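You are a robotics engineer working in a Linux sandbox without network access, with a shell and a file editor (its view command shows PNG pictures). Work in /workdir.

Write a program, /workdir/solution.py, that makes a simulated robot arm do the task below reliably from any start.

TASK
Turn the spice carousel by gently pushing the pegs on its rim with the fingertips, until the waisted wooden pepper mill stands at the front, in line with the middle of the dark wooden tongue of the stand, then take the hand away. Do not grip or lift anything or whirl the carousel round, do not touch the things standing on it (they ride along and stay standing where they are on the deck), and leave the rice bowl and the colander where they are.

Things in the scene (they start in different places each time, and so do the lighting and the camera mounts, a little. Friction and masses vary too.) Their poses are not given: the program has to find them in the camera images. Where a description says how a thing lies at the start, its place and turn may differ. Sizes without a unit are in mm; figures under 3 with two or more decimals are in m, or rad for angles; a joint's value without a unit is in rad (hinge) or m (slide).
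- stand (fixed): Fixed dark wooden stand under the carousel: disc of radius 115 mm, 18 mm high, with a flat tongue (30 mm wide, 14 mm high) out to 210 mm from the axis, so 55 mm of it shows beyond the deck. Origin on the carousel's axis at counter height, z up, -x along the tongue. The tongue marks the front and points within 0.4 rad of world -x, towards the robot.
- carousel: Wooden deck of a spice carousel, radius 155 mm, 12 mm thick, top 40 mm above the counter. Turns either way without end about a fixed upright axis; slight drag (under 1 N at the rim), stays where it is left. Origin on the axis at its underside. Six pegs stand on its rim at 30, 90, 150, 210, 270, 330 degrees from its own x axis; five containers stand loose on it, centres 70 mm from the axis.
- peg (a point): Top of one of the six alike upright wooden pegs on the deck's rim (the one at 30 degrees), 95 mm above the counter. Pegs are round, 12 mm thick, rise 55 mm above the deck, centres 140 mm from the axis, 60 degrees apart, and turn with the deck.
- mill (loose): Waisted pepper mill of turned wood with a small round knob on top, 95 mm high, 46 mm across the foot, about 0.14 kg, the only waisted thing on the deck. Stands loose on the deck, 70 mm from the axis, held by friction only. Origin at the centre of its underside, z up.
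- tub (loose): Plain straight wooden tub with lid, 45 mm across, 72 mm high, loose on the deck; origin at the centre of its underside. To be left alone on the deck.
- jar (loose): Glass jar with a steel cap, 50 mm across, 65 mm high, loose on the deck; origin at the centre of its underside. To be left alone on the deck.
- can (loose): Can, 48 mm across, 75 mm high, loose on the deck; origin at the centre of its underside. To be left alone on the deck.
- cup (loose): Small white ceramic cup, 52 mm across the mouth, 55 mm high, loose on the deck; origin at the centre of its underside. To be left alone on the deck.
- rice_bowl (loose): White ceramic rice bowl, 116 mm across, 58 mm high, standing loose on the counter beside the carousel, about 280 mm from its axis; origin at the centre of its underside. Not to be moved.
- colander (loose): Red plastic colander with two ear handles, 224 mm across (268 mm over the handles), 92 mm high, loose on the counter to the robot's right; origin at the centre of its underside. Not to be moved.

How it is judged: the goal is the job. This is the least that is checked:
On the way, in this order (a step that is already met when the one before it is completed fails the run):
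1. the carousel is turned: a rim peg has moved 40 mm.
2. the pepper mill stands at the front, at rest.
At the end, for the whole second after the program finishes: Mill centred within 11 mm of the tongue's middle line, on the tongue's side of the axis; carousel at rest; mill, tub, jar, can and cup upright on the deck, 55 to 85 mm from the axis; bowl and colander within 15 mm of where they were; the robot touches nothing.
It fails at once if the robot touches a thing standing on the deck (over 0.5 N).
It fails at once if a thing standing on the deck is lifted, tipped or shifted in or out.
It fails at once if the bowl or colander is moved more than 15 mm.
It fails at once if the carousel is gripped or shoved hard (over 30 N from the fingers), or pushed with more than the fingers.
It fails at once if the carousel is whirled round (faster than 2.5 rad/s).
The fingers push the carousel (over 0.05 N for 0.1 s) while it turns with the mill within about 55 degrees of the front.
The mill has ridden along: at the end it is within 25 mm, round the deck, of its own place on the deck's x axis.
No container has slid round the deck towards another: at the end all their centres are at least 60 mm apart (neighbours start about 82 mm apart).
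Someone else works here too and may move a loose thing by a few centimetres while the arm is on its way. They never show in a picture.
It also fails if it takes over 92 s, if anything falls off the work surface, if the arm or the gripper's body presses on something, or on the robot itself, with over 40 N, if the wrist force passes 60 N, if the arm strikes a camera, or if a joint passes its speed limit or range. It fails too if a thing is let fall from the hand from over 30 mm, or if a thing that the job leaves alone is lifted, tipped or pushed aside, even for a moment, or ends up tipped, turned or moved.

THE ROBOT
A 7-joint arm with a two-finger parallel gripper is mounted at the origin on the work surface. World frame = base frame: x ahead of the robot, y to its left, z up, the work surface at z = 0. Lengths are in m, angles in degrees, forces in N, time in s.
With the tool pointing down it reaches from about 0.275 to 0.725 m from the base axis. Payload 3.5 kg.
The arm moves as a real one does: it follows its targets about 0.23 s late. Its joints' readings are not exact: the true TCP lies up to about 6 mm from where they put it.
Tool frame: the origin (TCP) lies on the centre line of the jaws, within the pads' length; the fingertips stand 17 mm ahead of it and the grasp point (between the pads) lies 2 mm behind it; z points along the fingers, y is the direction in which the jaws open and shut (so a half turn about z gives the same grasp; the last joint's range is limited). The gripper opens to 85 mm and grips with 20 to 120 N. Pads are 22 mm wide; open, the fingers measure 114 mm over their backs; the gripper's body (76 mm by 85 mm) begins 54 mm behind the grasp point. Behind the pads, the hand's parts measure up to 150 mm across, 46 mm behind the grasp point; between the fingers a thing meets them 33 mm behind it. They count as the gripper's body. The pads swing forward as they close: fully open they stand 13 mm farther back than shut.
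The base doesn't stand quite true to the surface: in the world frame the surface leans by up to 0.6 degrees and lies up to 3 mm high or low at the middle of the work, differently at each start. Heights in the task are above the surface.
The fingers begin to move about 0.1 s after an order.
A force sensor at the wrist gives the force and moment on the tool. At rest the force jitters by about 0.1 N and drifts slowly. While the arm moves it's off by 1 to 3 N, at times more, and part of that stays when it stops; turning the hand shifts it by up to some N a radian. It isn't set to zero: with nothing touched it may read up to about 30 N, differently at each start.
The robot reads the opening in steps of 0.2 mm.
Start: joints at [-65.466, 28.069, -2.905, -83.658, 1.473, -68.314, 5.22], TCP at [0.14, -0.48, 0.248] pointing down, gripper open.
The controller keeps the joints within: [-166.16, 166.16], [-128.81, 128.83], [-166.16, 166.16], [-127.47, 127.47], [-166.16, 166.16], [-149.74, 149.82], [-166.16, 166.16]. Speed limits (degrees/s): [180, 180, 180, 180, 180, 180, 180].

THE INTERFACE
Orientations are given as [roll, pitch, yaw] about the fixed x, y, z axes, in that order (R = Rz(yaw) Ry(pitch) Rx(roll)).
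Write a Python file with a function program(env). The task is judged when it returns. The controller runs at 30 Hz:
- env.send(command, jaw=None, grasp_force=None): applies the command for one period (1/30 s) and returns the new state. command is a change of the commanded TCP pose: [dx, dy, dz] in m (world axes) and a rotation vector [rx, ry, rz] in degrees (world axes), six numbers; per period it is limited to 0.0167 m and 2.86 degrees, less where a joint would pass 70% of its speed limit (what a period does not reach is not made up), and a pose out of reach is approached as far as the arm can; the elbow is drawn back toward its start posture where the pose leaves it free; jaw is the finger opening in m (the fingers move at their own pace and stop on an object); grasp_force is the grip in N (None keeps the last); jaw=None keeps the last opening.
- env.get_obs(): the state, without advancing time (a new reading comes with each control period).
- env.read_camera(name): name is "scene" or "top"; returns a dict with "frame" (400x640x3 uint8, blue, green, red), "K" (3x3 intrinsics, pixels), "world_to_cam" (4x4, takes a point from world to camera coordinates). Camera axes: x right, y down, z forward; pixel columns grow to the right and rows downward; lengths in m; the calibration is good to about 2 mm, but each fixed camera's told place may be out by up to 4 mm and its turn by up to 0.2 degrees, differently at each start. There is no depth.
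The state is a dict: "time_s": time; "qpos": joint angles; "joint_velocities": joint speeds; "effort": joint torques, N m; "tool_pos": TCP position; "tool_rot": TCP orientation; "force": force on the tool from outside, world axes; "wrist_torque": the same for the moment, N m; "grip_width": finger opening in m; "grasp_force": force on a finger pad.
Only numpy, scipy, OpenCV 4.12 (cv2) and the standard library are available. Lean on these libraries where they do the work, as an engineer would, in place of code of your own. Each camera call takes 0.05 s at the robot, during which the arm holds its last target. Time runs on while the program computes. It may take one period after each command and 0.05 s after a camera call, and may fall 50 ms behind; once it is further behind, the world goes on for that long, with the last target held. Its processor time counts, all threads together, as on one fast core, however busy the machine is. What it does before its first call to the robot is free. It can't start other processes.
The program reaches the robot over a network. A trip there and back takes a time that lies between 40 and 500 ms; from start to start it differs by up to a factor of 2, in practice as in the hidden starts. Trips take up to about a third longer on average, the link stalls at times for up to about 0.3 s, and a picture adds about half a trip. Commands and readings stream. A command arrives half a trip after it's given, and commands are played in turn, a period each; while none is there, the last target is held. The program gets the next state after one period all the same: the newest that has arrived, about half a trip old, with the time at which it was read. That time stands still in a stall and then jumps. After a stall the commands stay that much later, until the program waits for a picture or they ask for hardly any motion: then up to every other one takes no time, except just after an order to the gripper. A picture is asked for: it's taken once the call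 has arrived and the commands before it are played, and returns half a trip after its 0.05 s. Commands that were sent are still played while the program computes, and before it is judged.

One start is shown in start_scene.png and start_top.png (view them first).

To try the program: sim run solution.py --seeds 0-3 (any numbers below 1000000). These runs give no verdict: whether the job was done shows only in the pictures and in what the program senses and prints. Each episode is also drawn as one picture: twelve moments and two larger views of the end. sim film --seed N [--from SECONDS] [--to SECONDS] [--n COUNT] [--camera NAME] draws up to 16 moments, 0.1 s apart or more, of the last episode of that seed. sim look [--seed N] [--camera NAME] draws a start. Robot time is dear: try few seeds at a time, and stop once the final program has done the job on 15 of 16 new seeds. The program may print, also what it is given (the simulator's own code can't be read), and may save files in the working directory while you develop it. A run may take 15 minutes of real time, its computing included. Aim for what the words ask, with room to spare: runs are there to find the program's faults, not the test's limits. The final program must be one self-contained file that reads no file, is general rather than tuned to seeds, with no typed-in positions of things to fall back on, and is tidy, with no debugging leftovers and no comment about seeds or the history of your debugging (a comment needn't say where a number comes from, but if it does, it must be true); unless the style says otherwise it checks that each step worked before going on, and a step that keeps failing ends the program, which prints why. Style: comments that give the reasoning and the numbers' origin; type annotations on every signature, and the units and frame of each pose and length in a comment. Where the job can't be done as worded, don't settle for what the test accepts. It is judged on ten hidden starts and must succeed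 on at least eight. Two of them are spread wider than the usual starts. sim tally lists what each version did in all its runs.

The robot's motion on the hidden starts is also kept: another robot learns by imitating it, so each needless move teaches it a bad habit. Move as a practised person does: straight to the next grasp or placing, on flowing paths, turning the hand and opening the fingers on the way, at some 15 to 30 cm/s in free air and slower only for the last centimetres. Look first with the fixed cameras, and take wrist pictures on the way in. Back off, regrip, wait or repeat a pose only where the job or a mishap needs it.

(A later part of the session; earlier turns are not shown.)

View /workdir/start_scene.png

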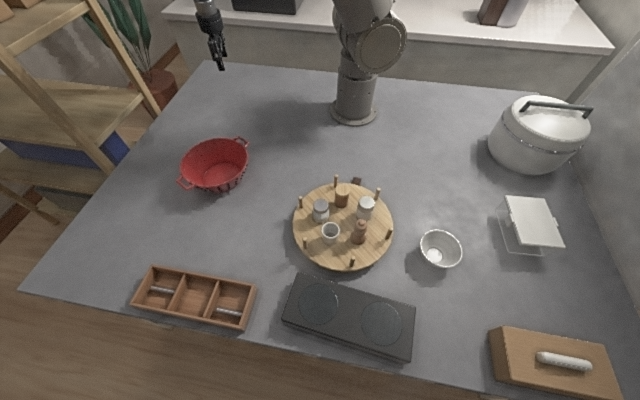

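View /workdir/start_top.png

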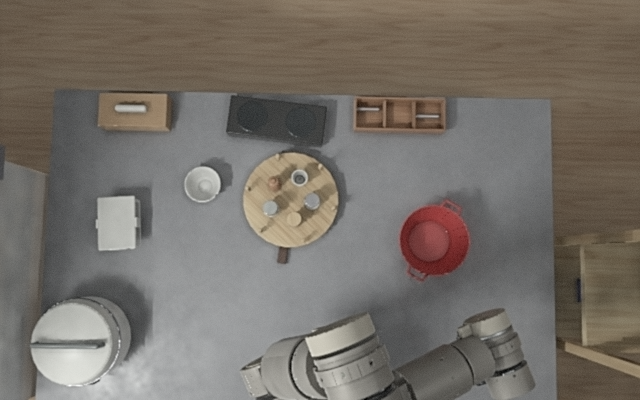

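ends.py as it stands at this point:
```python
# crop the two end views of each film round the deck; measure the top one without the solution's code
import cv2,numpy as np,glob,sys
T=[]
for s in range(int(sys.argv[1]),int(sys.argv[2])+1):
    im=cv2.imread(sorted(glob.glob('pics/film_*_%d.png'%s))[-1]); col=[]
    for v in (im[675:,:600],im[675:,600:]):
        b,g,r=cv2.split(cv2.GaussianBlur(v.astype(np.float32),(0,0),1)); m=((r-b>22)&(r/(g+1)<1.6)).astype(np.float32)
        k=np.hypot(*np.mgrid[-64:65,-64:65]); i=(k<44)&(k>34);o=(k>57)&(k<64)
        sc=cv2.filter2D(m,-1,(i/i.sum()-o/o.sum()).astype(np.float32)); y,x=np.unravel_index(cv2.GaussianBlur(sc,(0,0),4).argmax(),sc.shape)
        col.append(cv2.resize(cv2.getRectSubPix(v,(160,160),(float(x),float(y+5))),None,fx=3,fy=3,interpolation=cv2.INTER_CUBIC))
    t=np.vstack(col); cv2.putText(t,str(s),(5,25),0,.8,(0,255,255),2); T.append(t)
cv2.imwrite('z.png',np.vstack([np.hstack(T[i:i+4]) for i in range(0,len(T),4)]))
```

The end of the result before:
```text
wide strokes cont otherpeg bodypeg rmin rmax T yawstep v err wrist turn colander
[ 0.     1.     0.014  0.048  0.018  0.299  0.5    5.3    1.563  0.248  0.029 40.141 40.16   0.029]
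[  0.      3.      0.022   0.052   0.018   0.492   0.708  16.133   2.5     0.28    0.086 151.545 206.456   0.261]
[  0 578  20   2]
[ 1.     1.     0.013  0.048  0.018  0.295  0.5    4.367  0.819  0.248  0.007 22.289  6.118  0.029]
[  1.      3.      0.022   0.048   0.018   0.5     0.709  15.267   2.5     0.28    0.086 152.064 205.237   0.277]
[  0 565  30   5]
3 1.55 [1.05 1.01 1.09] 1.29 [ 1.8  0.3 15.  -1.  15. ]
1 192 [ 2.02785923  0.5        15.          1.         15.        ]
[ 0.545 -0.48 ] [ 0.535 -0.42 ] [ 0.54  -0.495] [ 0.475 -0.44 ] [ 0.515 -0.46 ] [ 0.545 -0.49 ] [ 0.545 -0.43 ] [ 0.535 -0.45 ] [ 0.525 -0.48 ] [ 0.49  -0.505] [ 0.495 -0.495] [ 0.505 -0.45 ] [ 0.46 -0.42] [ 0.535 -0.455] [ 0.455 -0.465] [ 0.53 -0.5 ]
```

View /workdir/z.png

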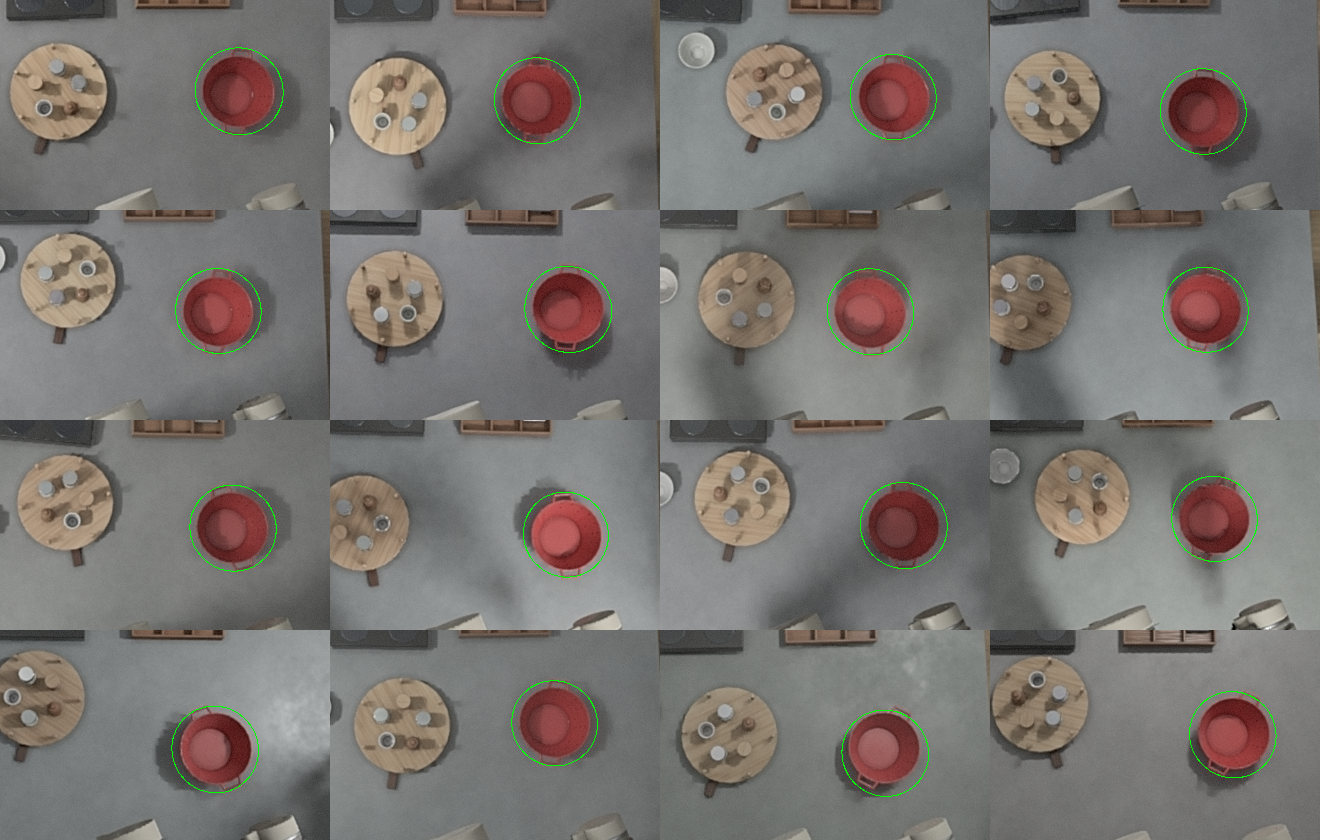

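```bash
cd /workdir; for s in 108 114 200-207; do sim run solution.py --seeds $s | grep -v drawn | grep -v printed | grep -v " run$" | paste - - - | sed 's/(forces.*limit)//; s/, 0.1. s of it while the program computed//'; done; python3 ends.py 200 207
```

View /workdir/z.png

```text
seed 108: ran (9.75 s)	  peaks : {'wrist_N': 1.6, 'joint_speed': 0.27}	    Done: the mill is 4.0 mm from the tongue's middle line (tries: 1).
seed 114: ran (15.03 s)	  peaks : {'wrist_N': 1.41, 'joint_speed': 0.49}	    Done: the mill is 0.6 mm from the tongue's middle line (tries: 1).
seed 200: ran (12.01 s)	  peaks : {'wrist_N': 1.38, 'joint_speed': 0.34}	    Done: the mill is 3.1 mm from the tongue's middle line (tries: 1).
seed 201: ran (11.7 s)	  peaks : {'wrist_N': 1.78, 'joint_speed': 0.25}	    Done: the mill is 2.1 mm from the tongue's middle line (tries: 1).
seed 202: ran (10.91 s)	  peaks : {'wrist_N': 1.45, 'joint_speed': 0.34}	    Done: the mill is 1.5 mm from the tongue's middle line (tries: 1).
seed 203: ran (11.78 s)	  peaks : {'wrist_N': 1.53, 'joint_speed': 0.38}	    Done: the mill is 0.9 mm from the tongue's middle line (tries: 1).
seed 204: ran (11.23 s)	  peaks : {'wrist_N': 1.56, 'joint_speed': 0.33}	    Done: the mill is 0.6 mm from the tongue's middle line (tries: 1).
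seed 205: ran (9.86 s)	  peaks : {'wrist_N': 1.42, 'joint_speed': 0.31}	    Done: the mill is 0.0 mm from the tongue's middle line (tries: 1).
seed 206: ran (10.29 s)	  peaks : {'wrist_N': 1.55, 'joint_speed': 0.31}	    Done: the mill is 2.7 mm from the tongue's middle line (tries: 1).
seed 207: ran (10.77 s)	  peaks : {'wrist_N': 1.42, 'joint_speed': 0.31}	    Done: the mill is 4.3 mm from the tongue's middle line (tries: 1).
```

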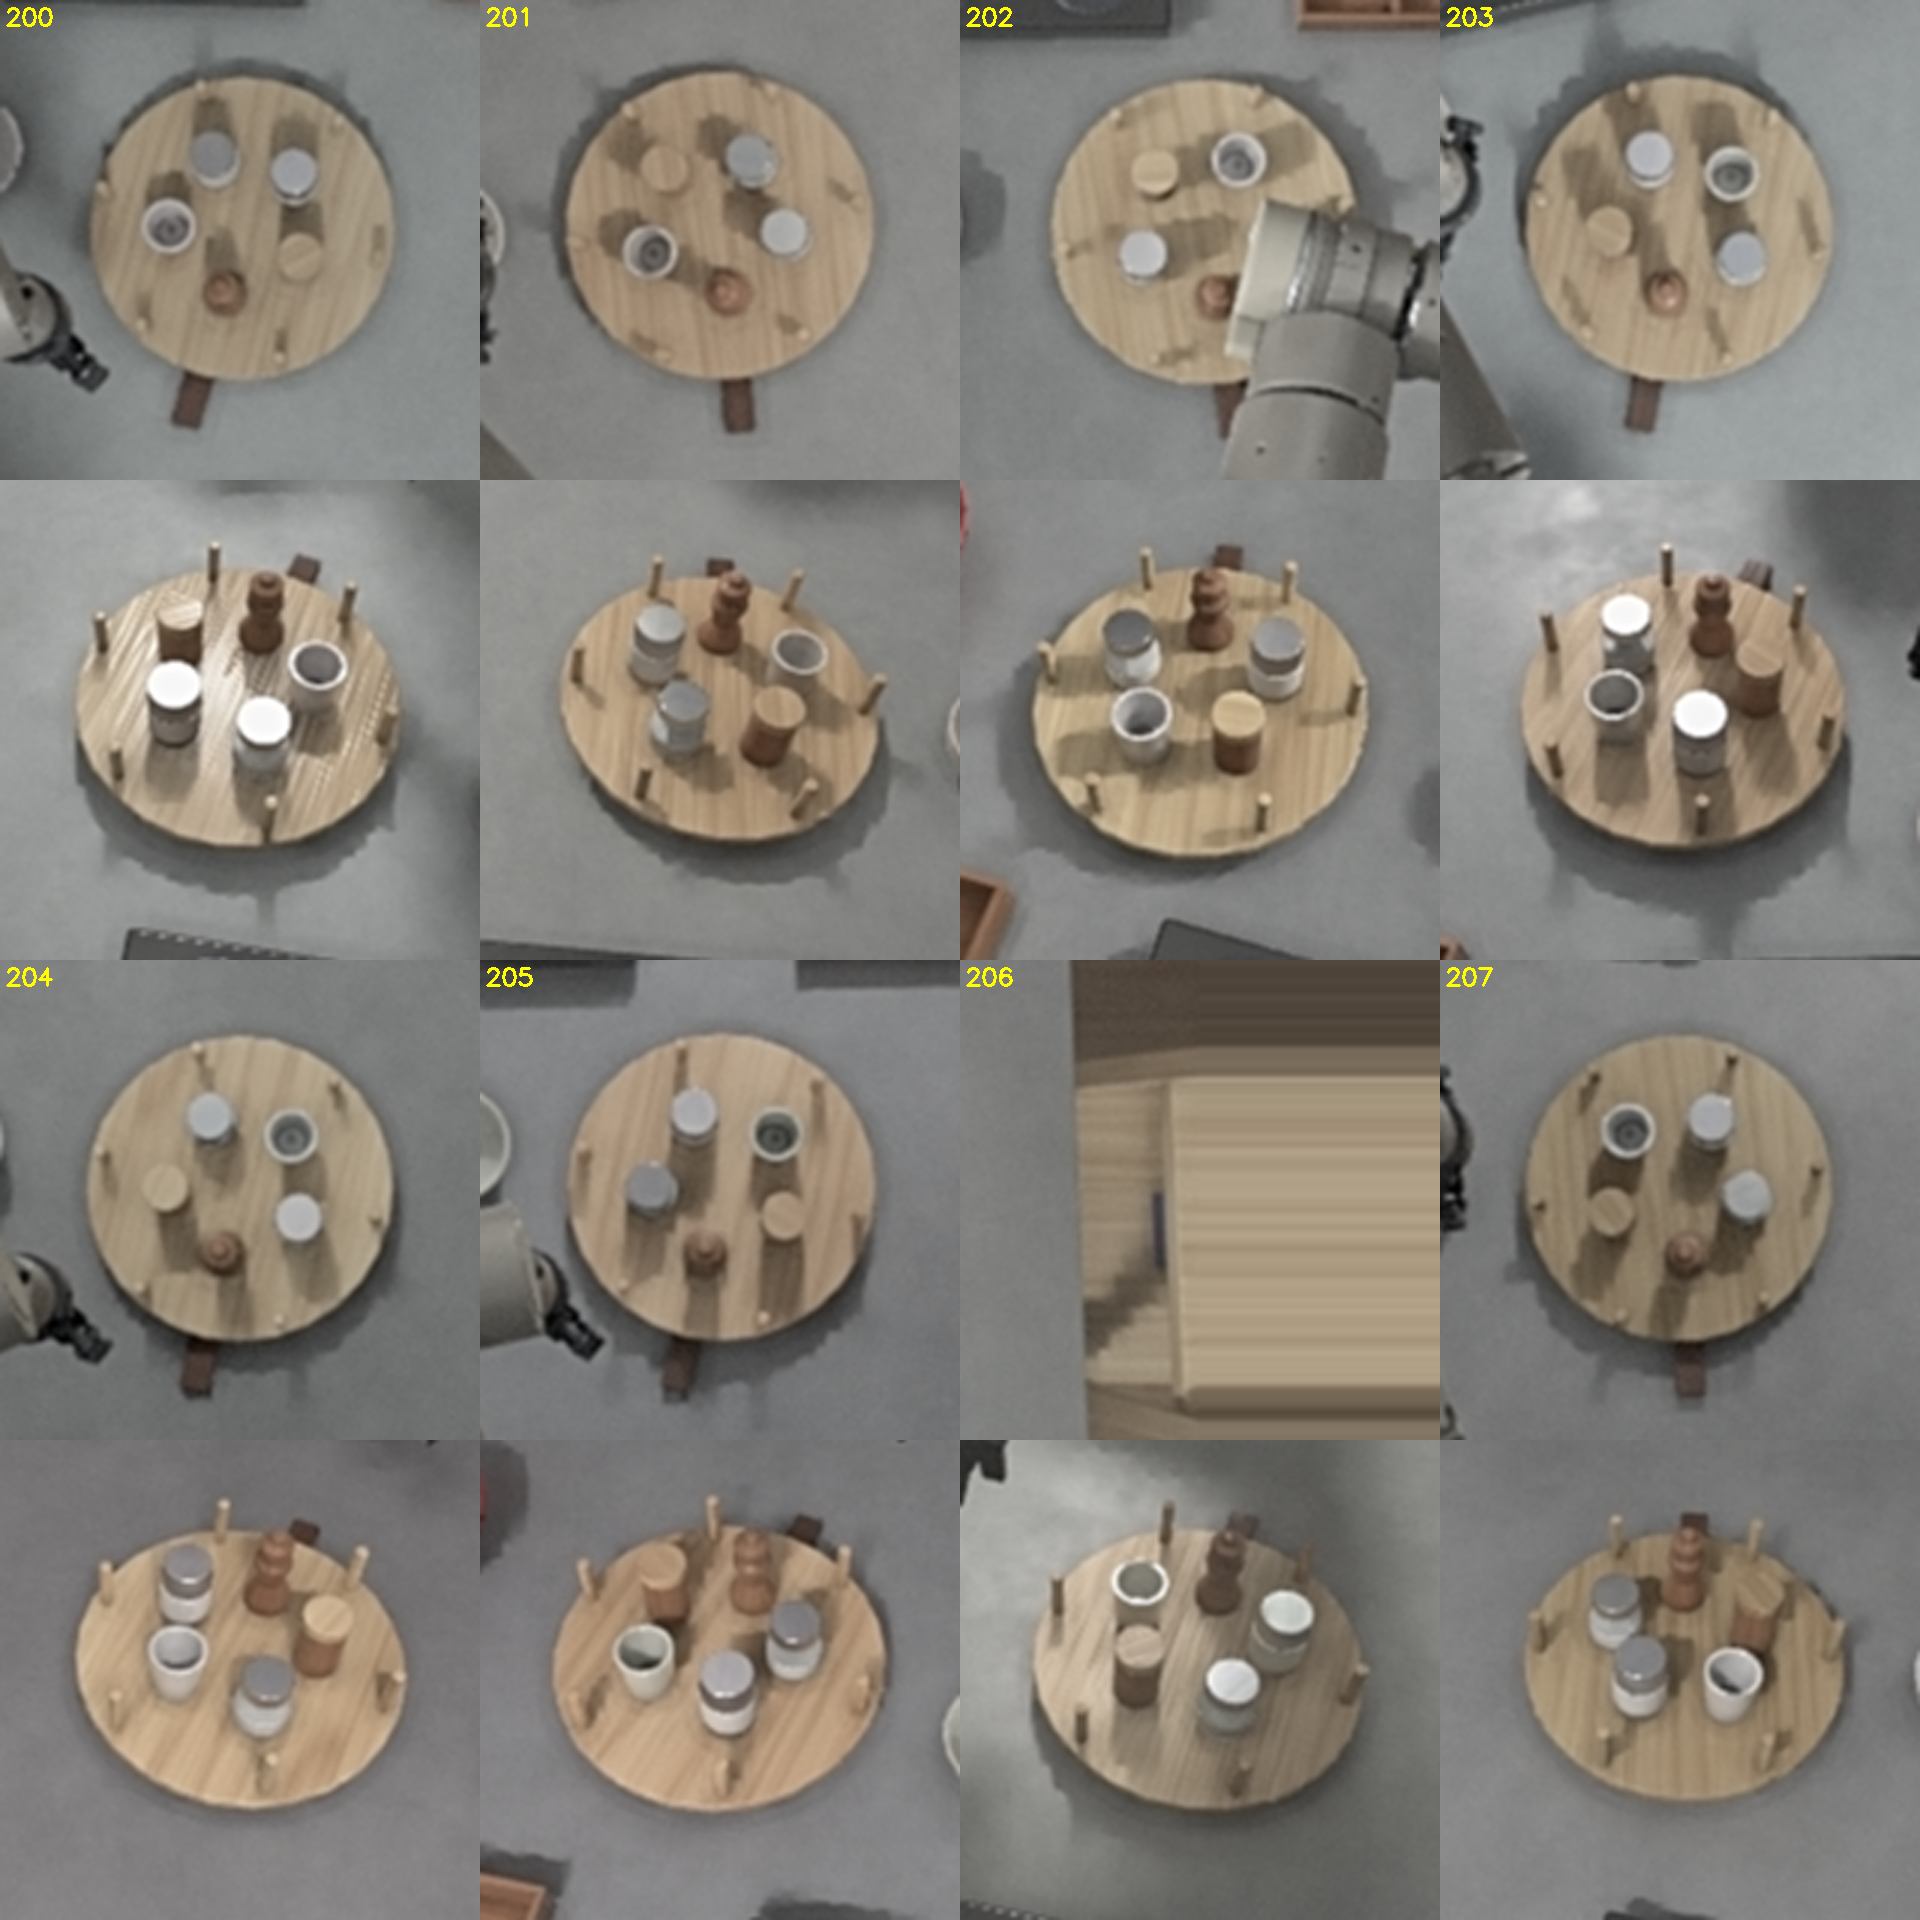

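```bash
cd /workdir; sim run solution.py --seeds 208-215 | grep -v drawn | grep -v printed | grep -v " run$" | paste - - - | sed 's/(forces.*limit)//; s/, 0.1. s of it while the program computed//'; python3 ends.py 208 215; python3 - <<'E'
import cv2,numpy as np,glob
T=[]
for s in range(200,216):
    im=cv2.imread(sorted(glob.glob('pics/film_*_%d.png'%s))[-1]); a=cv2.cvtColor(im[:225,:300],6); b=cv2.cvtColor(im[450:675,900:],6)
    t=cv2.resize(np.dstack([b,a,b])[55:175,40:260],None,fx=2.2,fy=2.2,interpolation=cv2.INTER_CUBIC); cv2.putText(t,str(s),(5,25),0,.8,(0,255,255),2); T.append(t)
cv2.imwrite('ba.png',np.vstack([np.hstack(T[i:i+4]) for i in range(0,16,4)]))
E
sim tally
```

View /workdir/z.png

View /workdir/ba.png

```text
seed 208: ran (9.92 s)	  peaks : {'wrist_N': 1.54, 'joint_speed': 0.32}	    Done: the mill is 0.0 mm from the tongue's middle line (tries: 1).
seed 209: ran (10.87 s)	  peaks : {'wrist_N': 1.62, 'joint_speed': 0.35}	    Done: the mill is 1.5 mm from the tongue's middle line (tries: 1).
seed 210: ran (12.57 s)	  peaks : {'wrist_N': 1.54, 'joint_speed': 0.34}	    Done: the mill is 0.6 mm from the tongue's middle line (tries: 1).
seed 211: ran (11.94 s)	  peaks : {'wrist_N': 1.52, 'joint_speed': 0.26}	    Done: the mill is 4.3 mm from the tongue's middle line (tries: 1).
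seed 212: ran (12.21 s)	  peaks : {'wrist_N': 1.45, 'joint_speed': 0.36}	    Done: the mill is 2.7 mm from the tongue's middle line (tries: 1).
seed 213: ran (9.41 s)	  peaks : {'wrist_N': 1.54, 'joint_speed': 0.31}	    Done: the mill is 0.6 mm from the tongue's middle line (tries: 1).
seed 214: ran (9.17 s)	  peaks : {'wrist_N': 1.42, 'joint_speed': 0.28}	    Done: the mill is 0.0 mm from the tongue's middle line (tries: 1).
seed 215: ran (11.99 s)	  peaks : {'wrist_N': 1.63, 'joint_speed': 0.36}	    Done: the mill is 1.2 mm from the tongue's middle line (tries: 1).
version 1, cap.py: 4 runs, on seeds 0-3; peak wrist force 0 N, highest fall 0 mm, largest shift of a thing to be left alone 0 mm
version 2, cap.py: 12 runs, on seeds 4-15; peak wrist force 0 N, highest fall 0 mm, largest shift of a thing to be left alone 0 mm
version 3, dev.py: 2 runs, on seeds 0-1; peak wrist force 1 N, highest fall 0 mm, largest shift of a thing to be left alone 0 mm
version 4, hand.py: 1 runs, on seeds 1; peak wrist force 0 N, highest fall 0 mm, largest shift of a thing to be left alone 0 mm
version 5, dev.py: 4 runs, on seeds 2-5; peak wrist force 2 N, highest fall 0 mm, largest shift of a thing to be left alone 0 mm
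version 6, dev_two.py: 1 runs, on seeds 1; peak wrist force 2 N, highest fall 0 mm, largest shift of a thing to be left alone 0 mm
version 7, dev_over.py: 1 runs, on seeds 3; peak wrist force 2 N, highest fall 0 mm, largest shift of a thing to be left alone 0 mm
version 8, solution.py: 16 runs, on seeds 100-115; peak wrist force 2 N, highest fall 0 mm, largest shift of a thing to be left alone 0 mm
version 9, solution.py as it stands: 18 runs, on seeds 108,114,200-215; peak wrist force 2 N, highest fall 0 mm, largest shift of a thing to be left alone 0 mm
```

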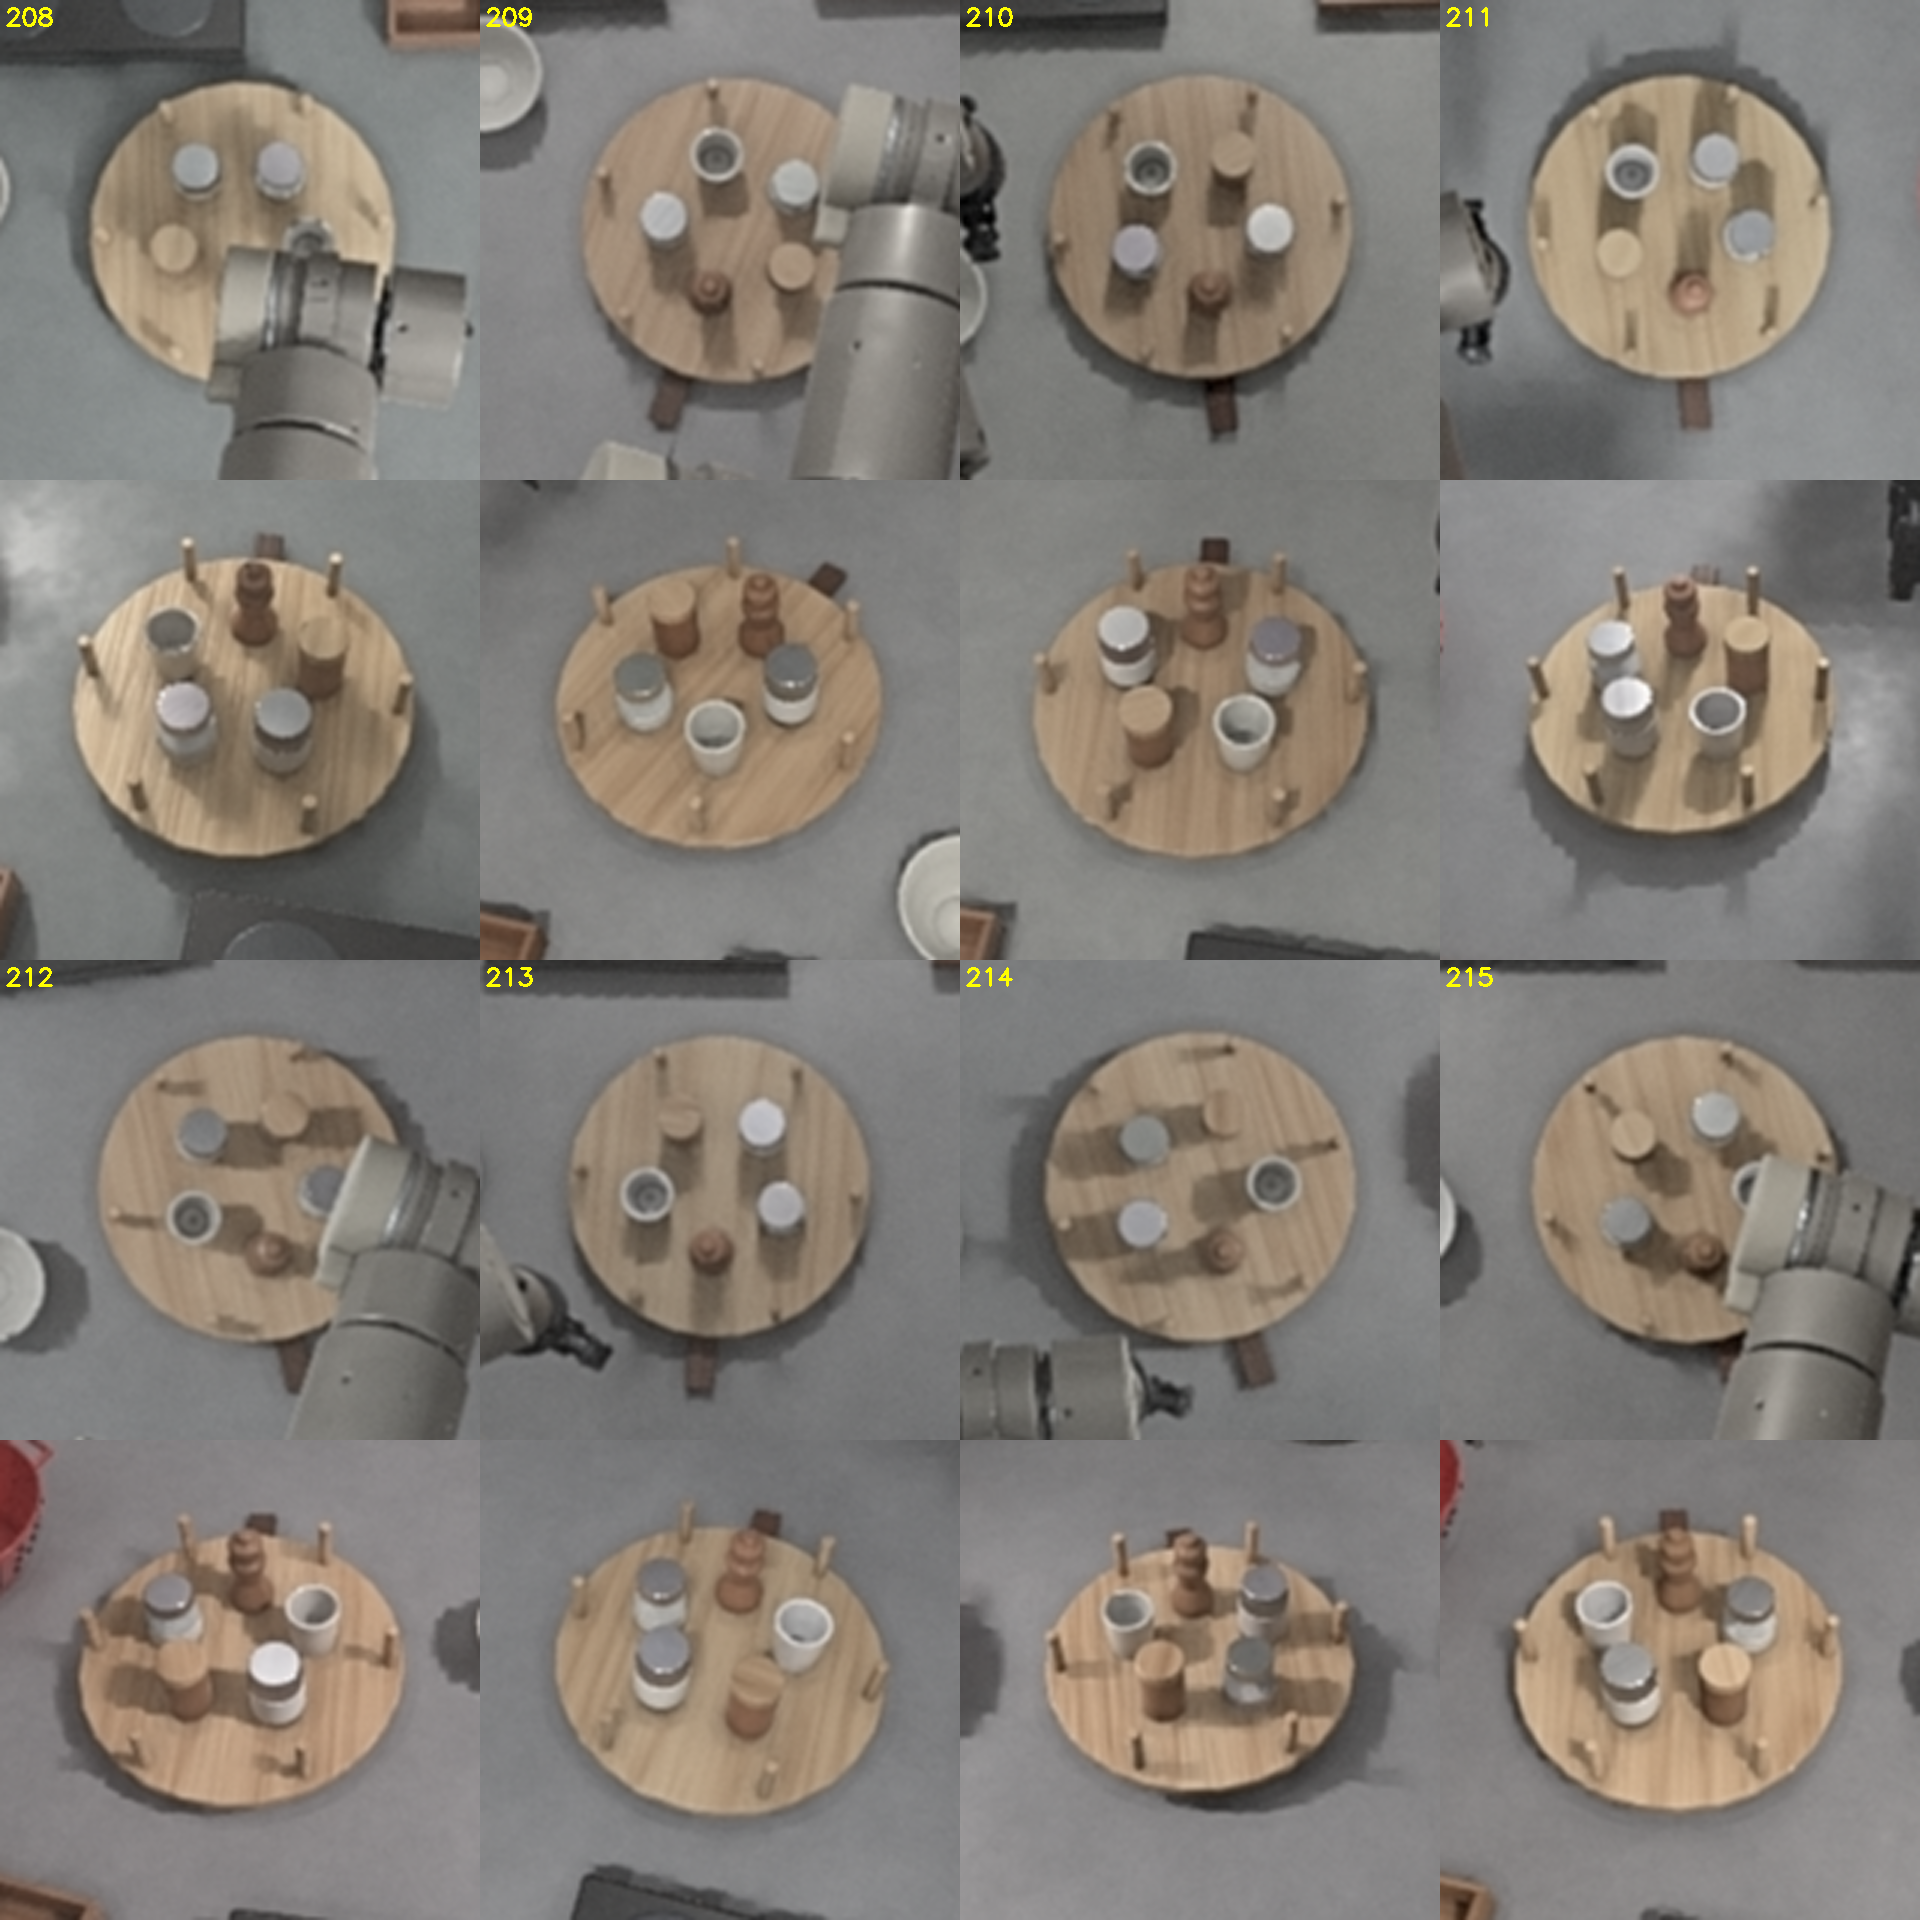

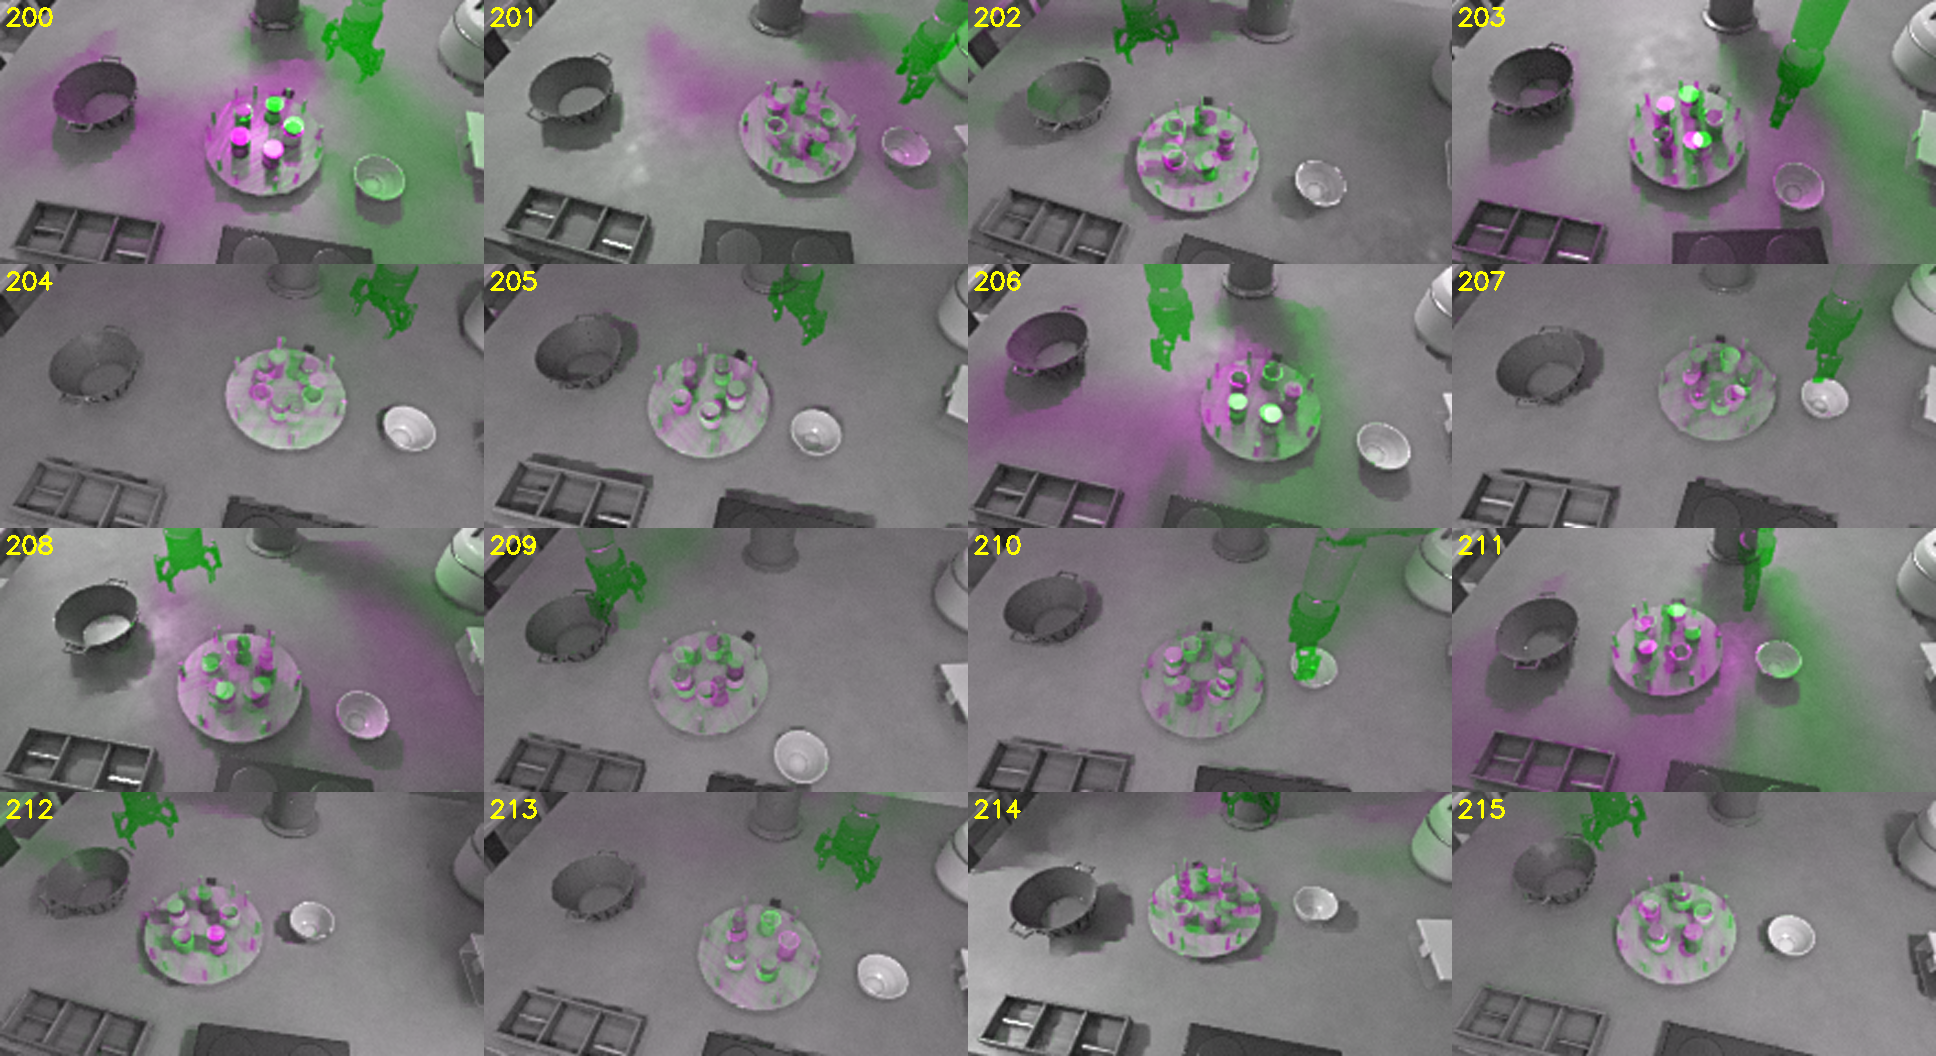

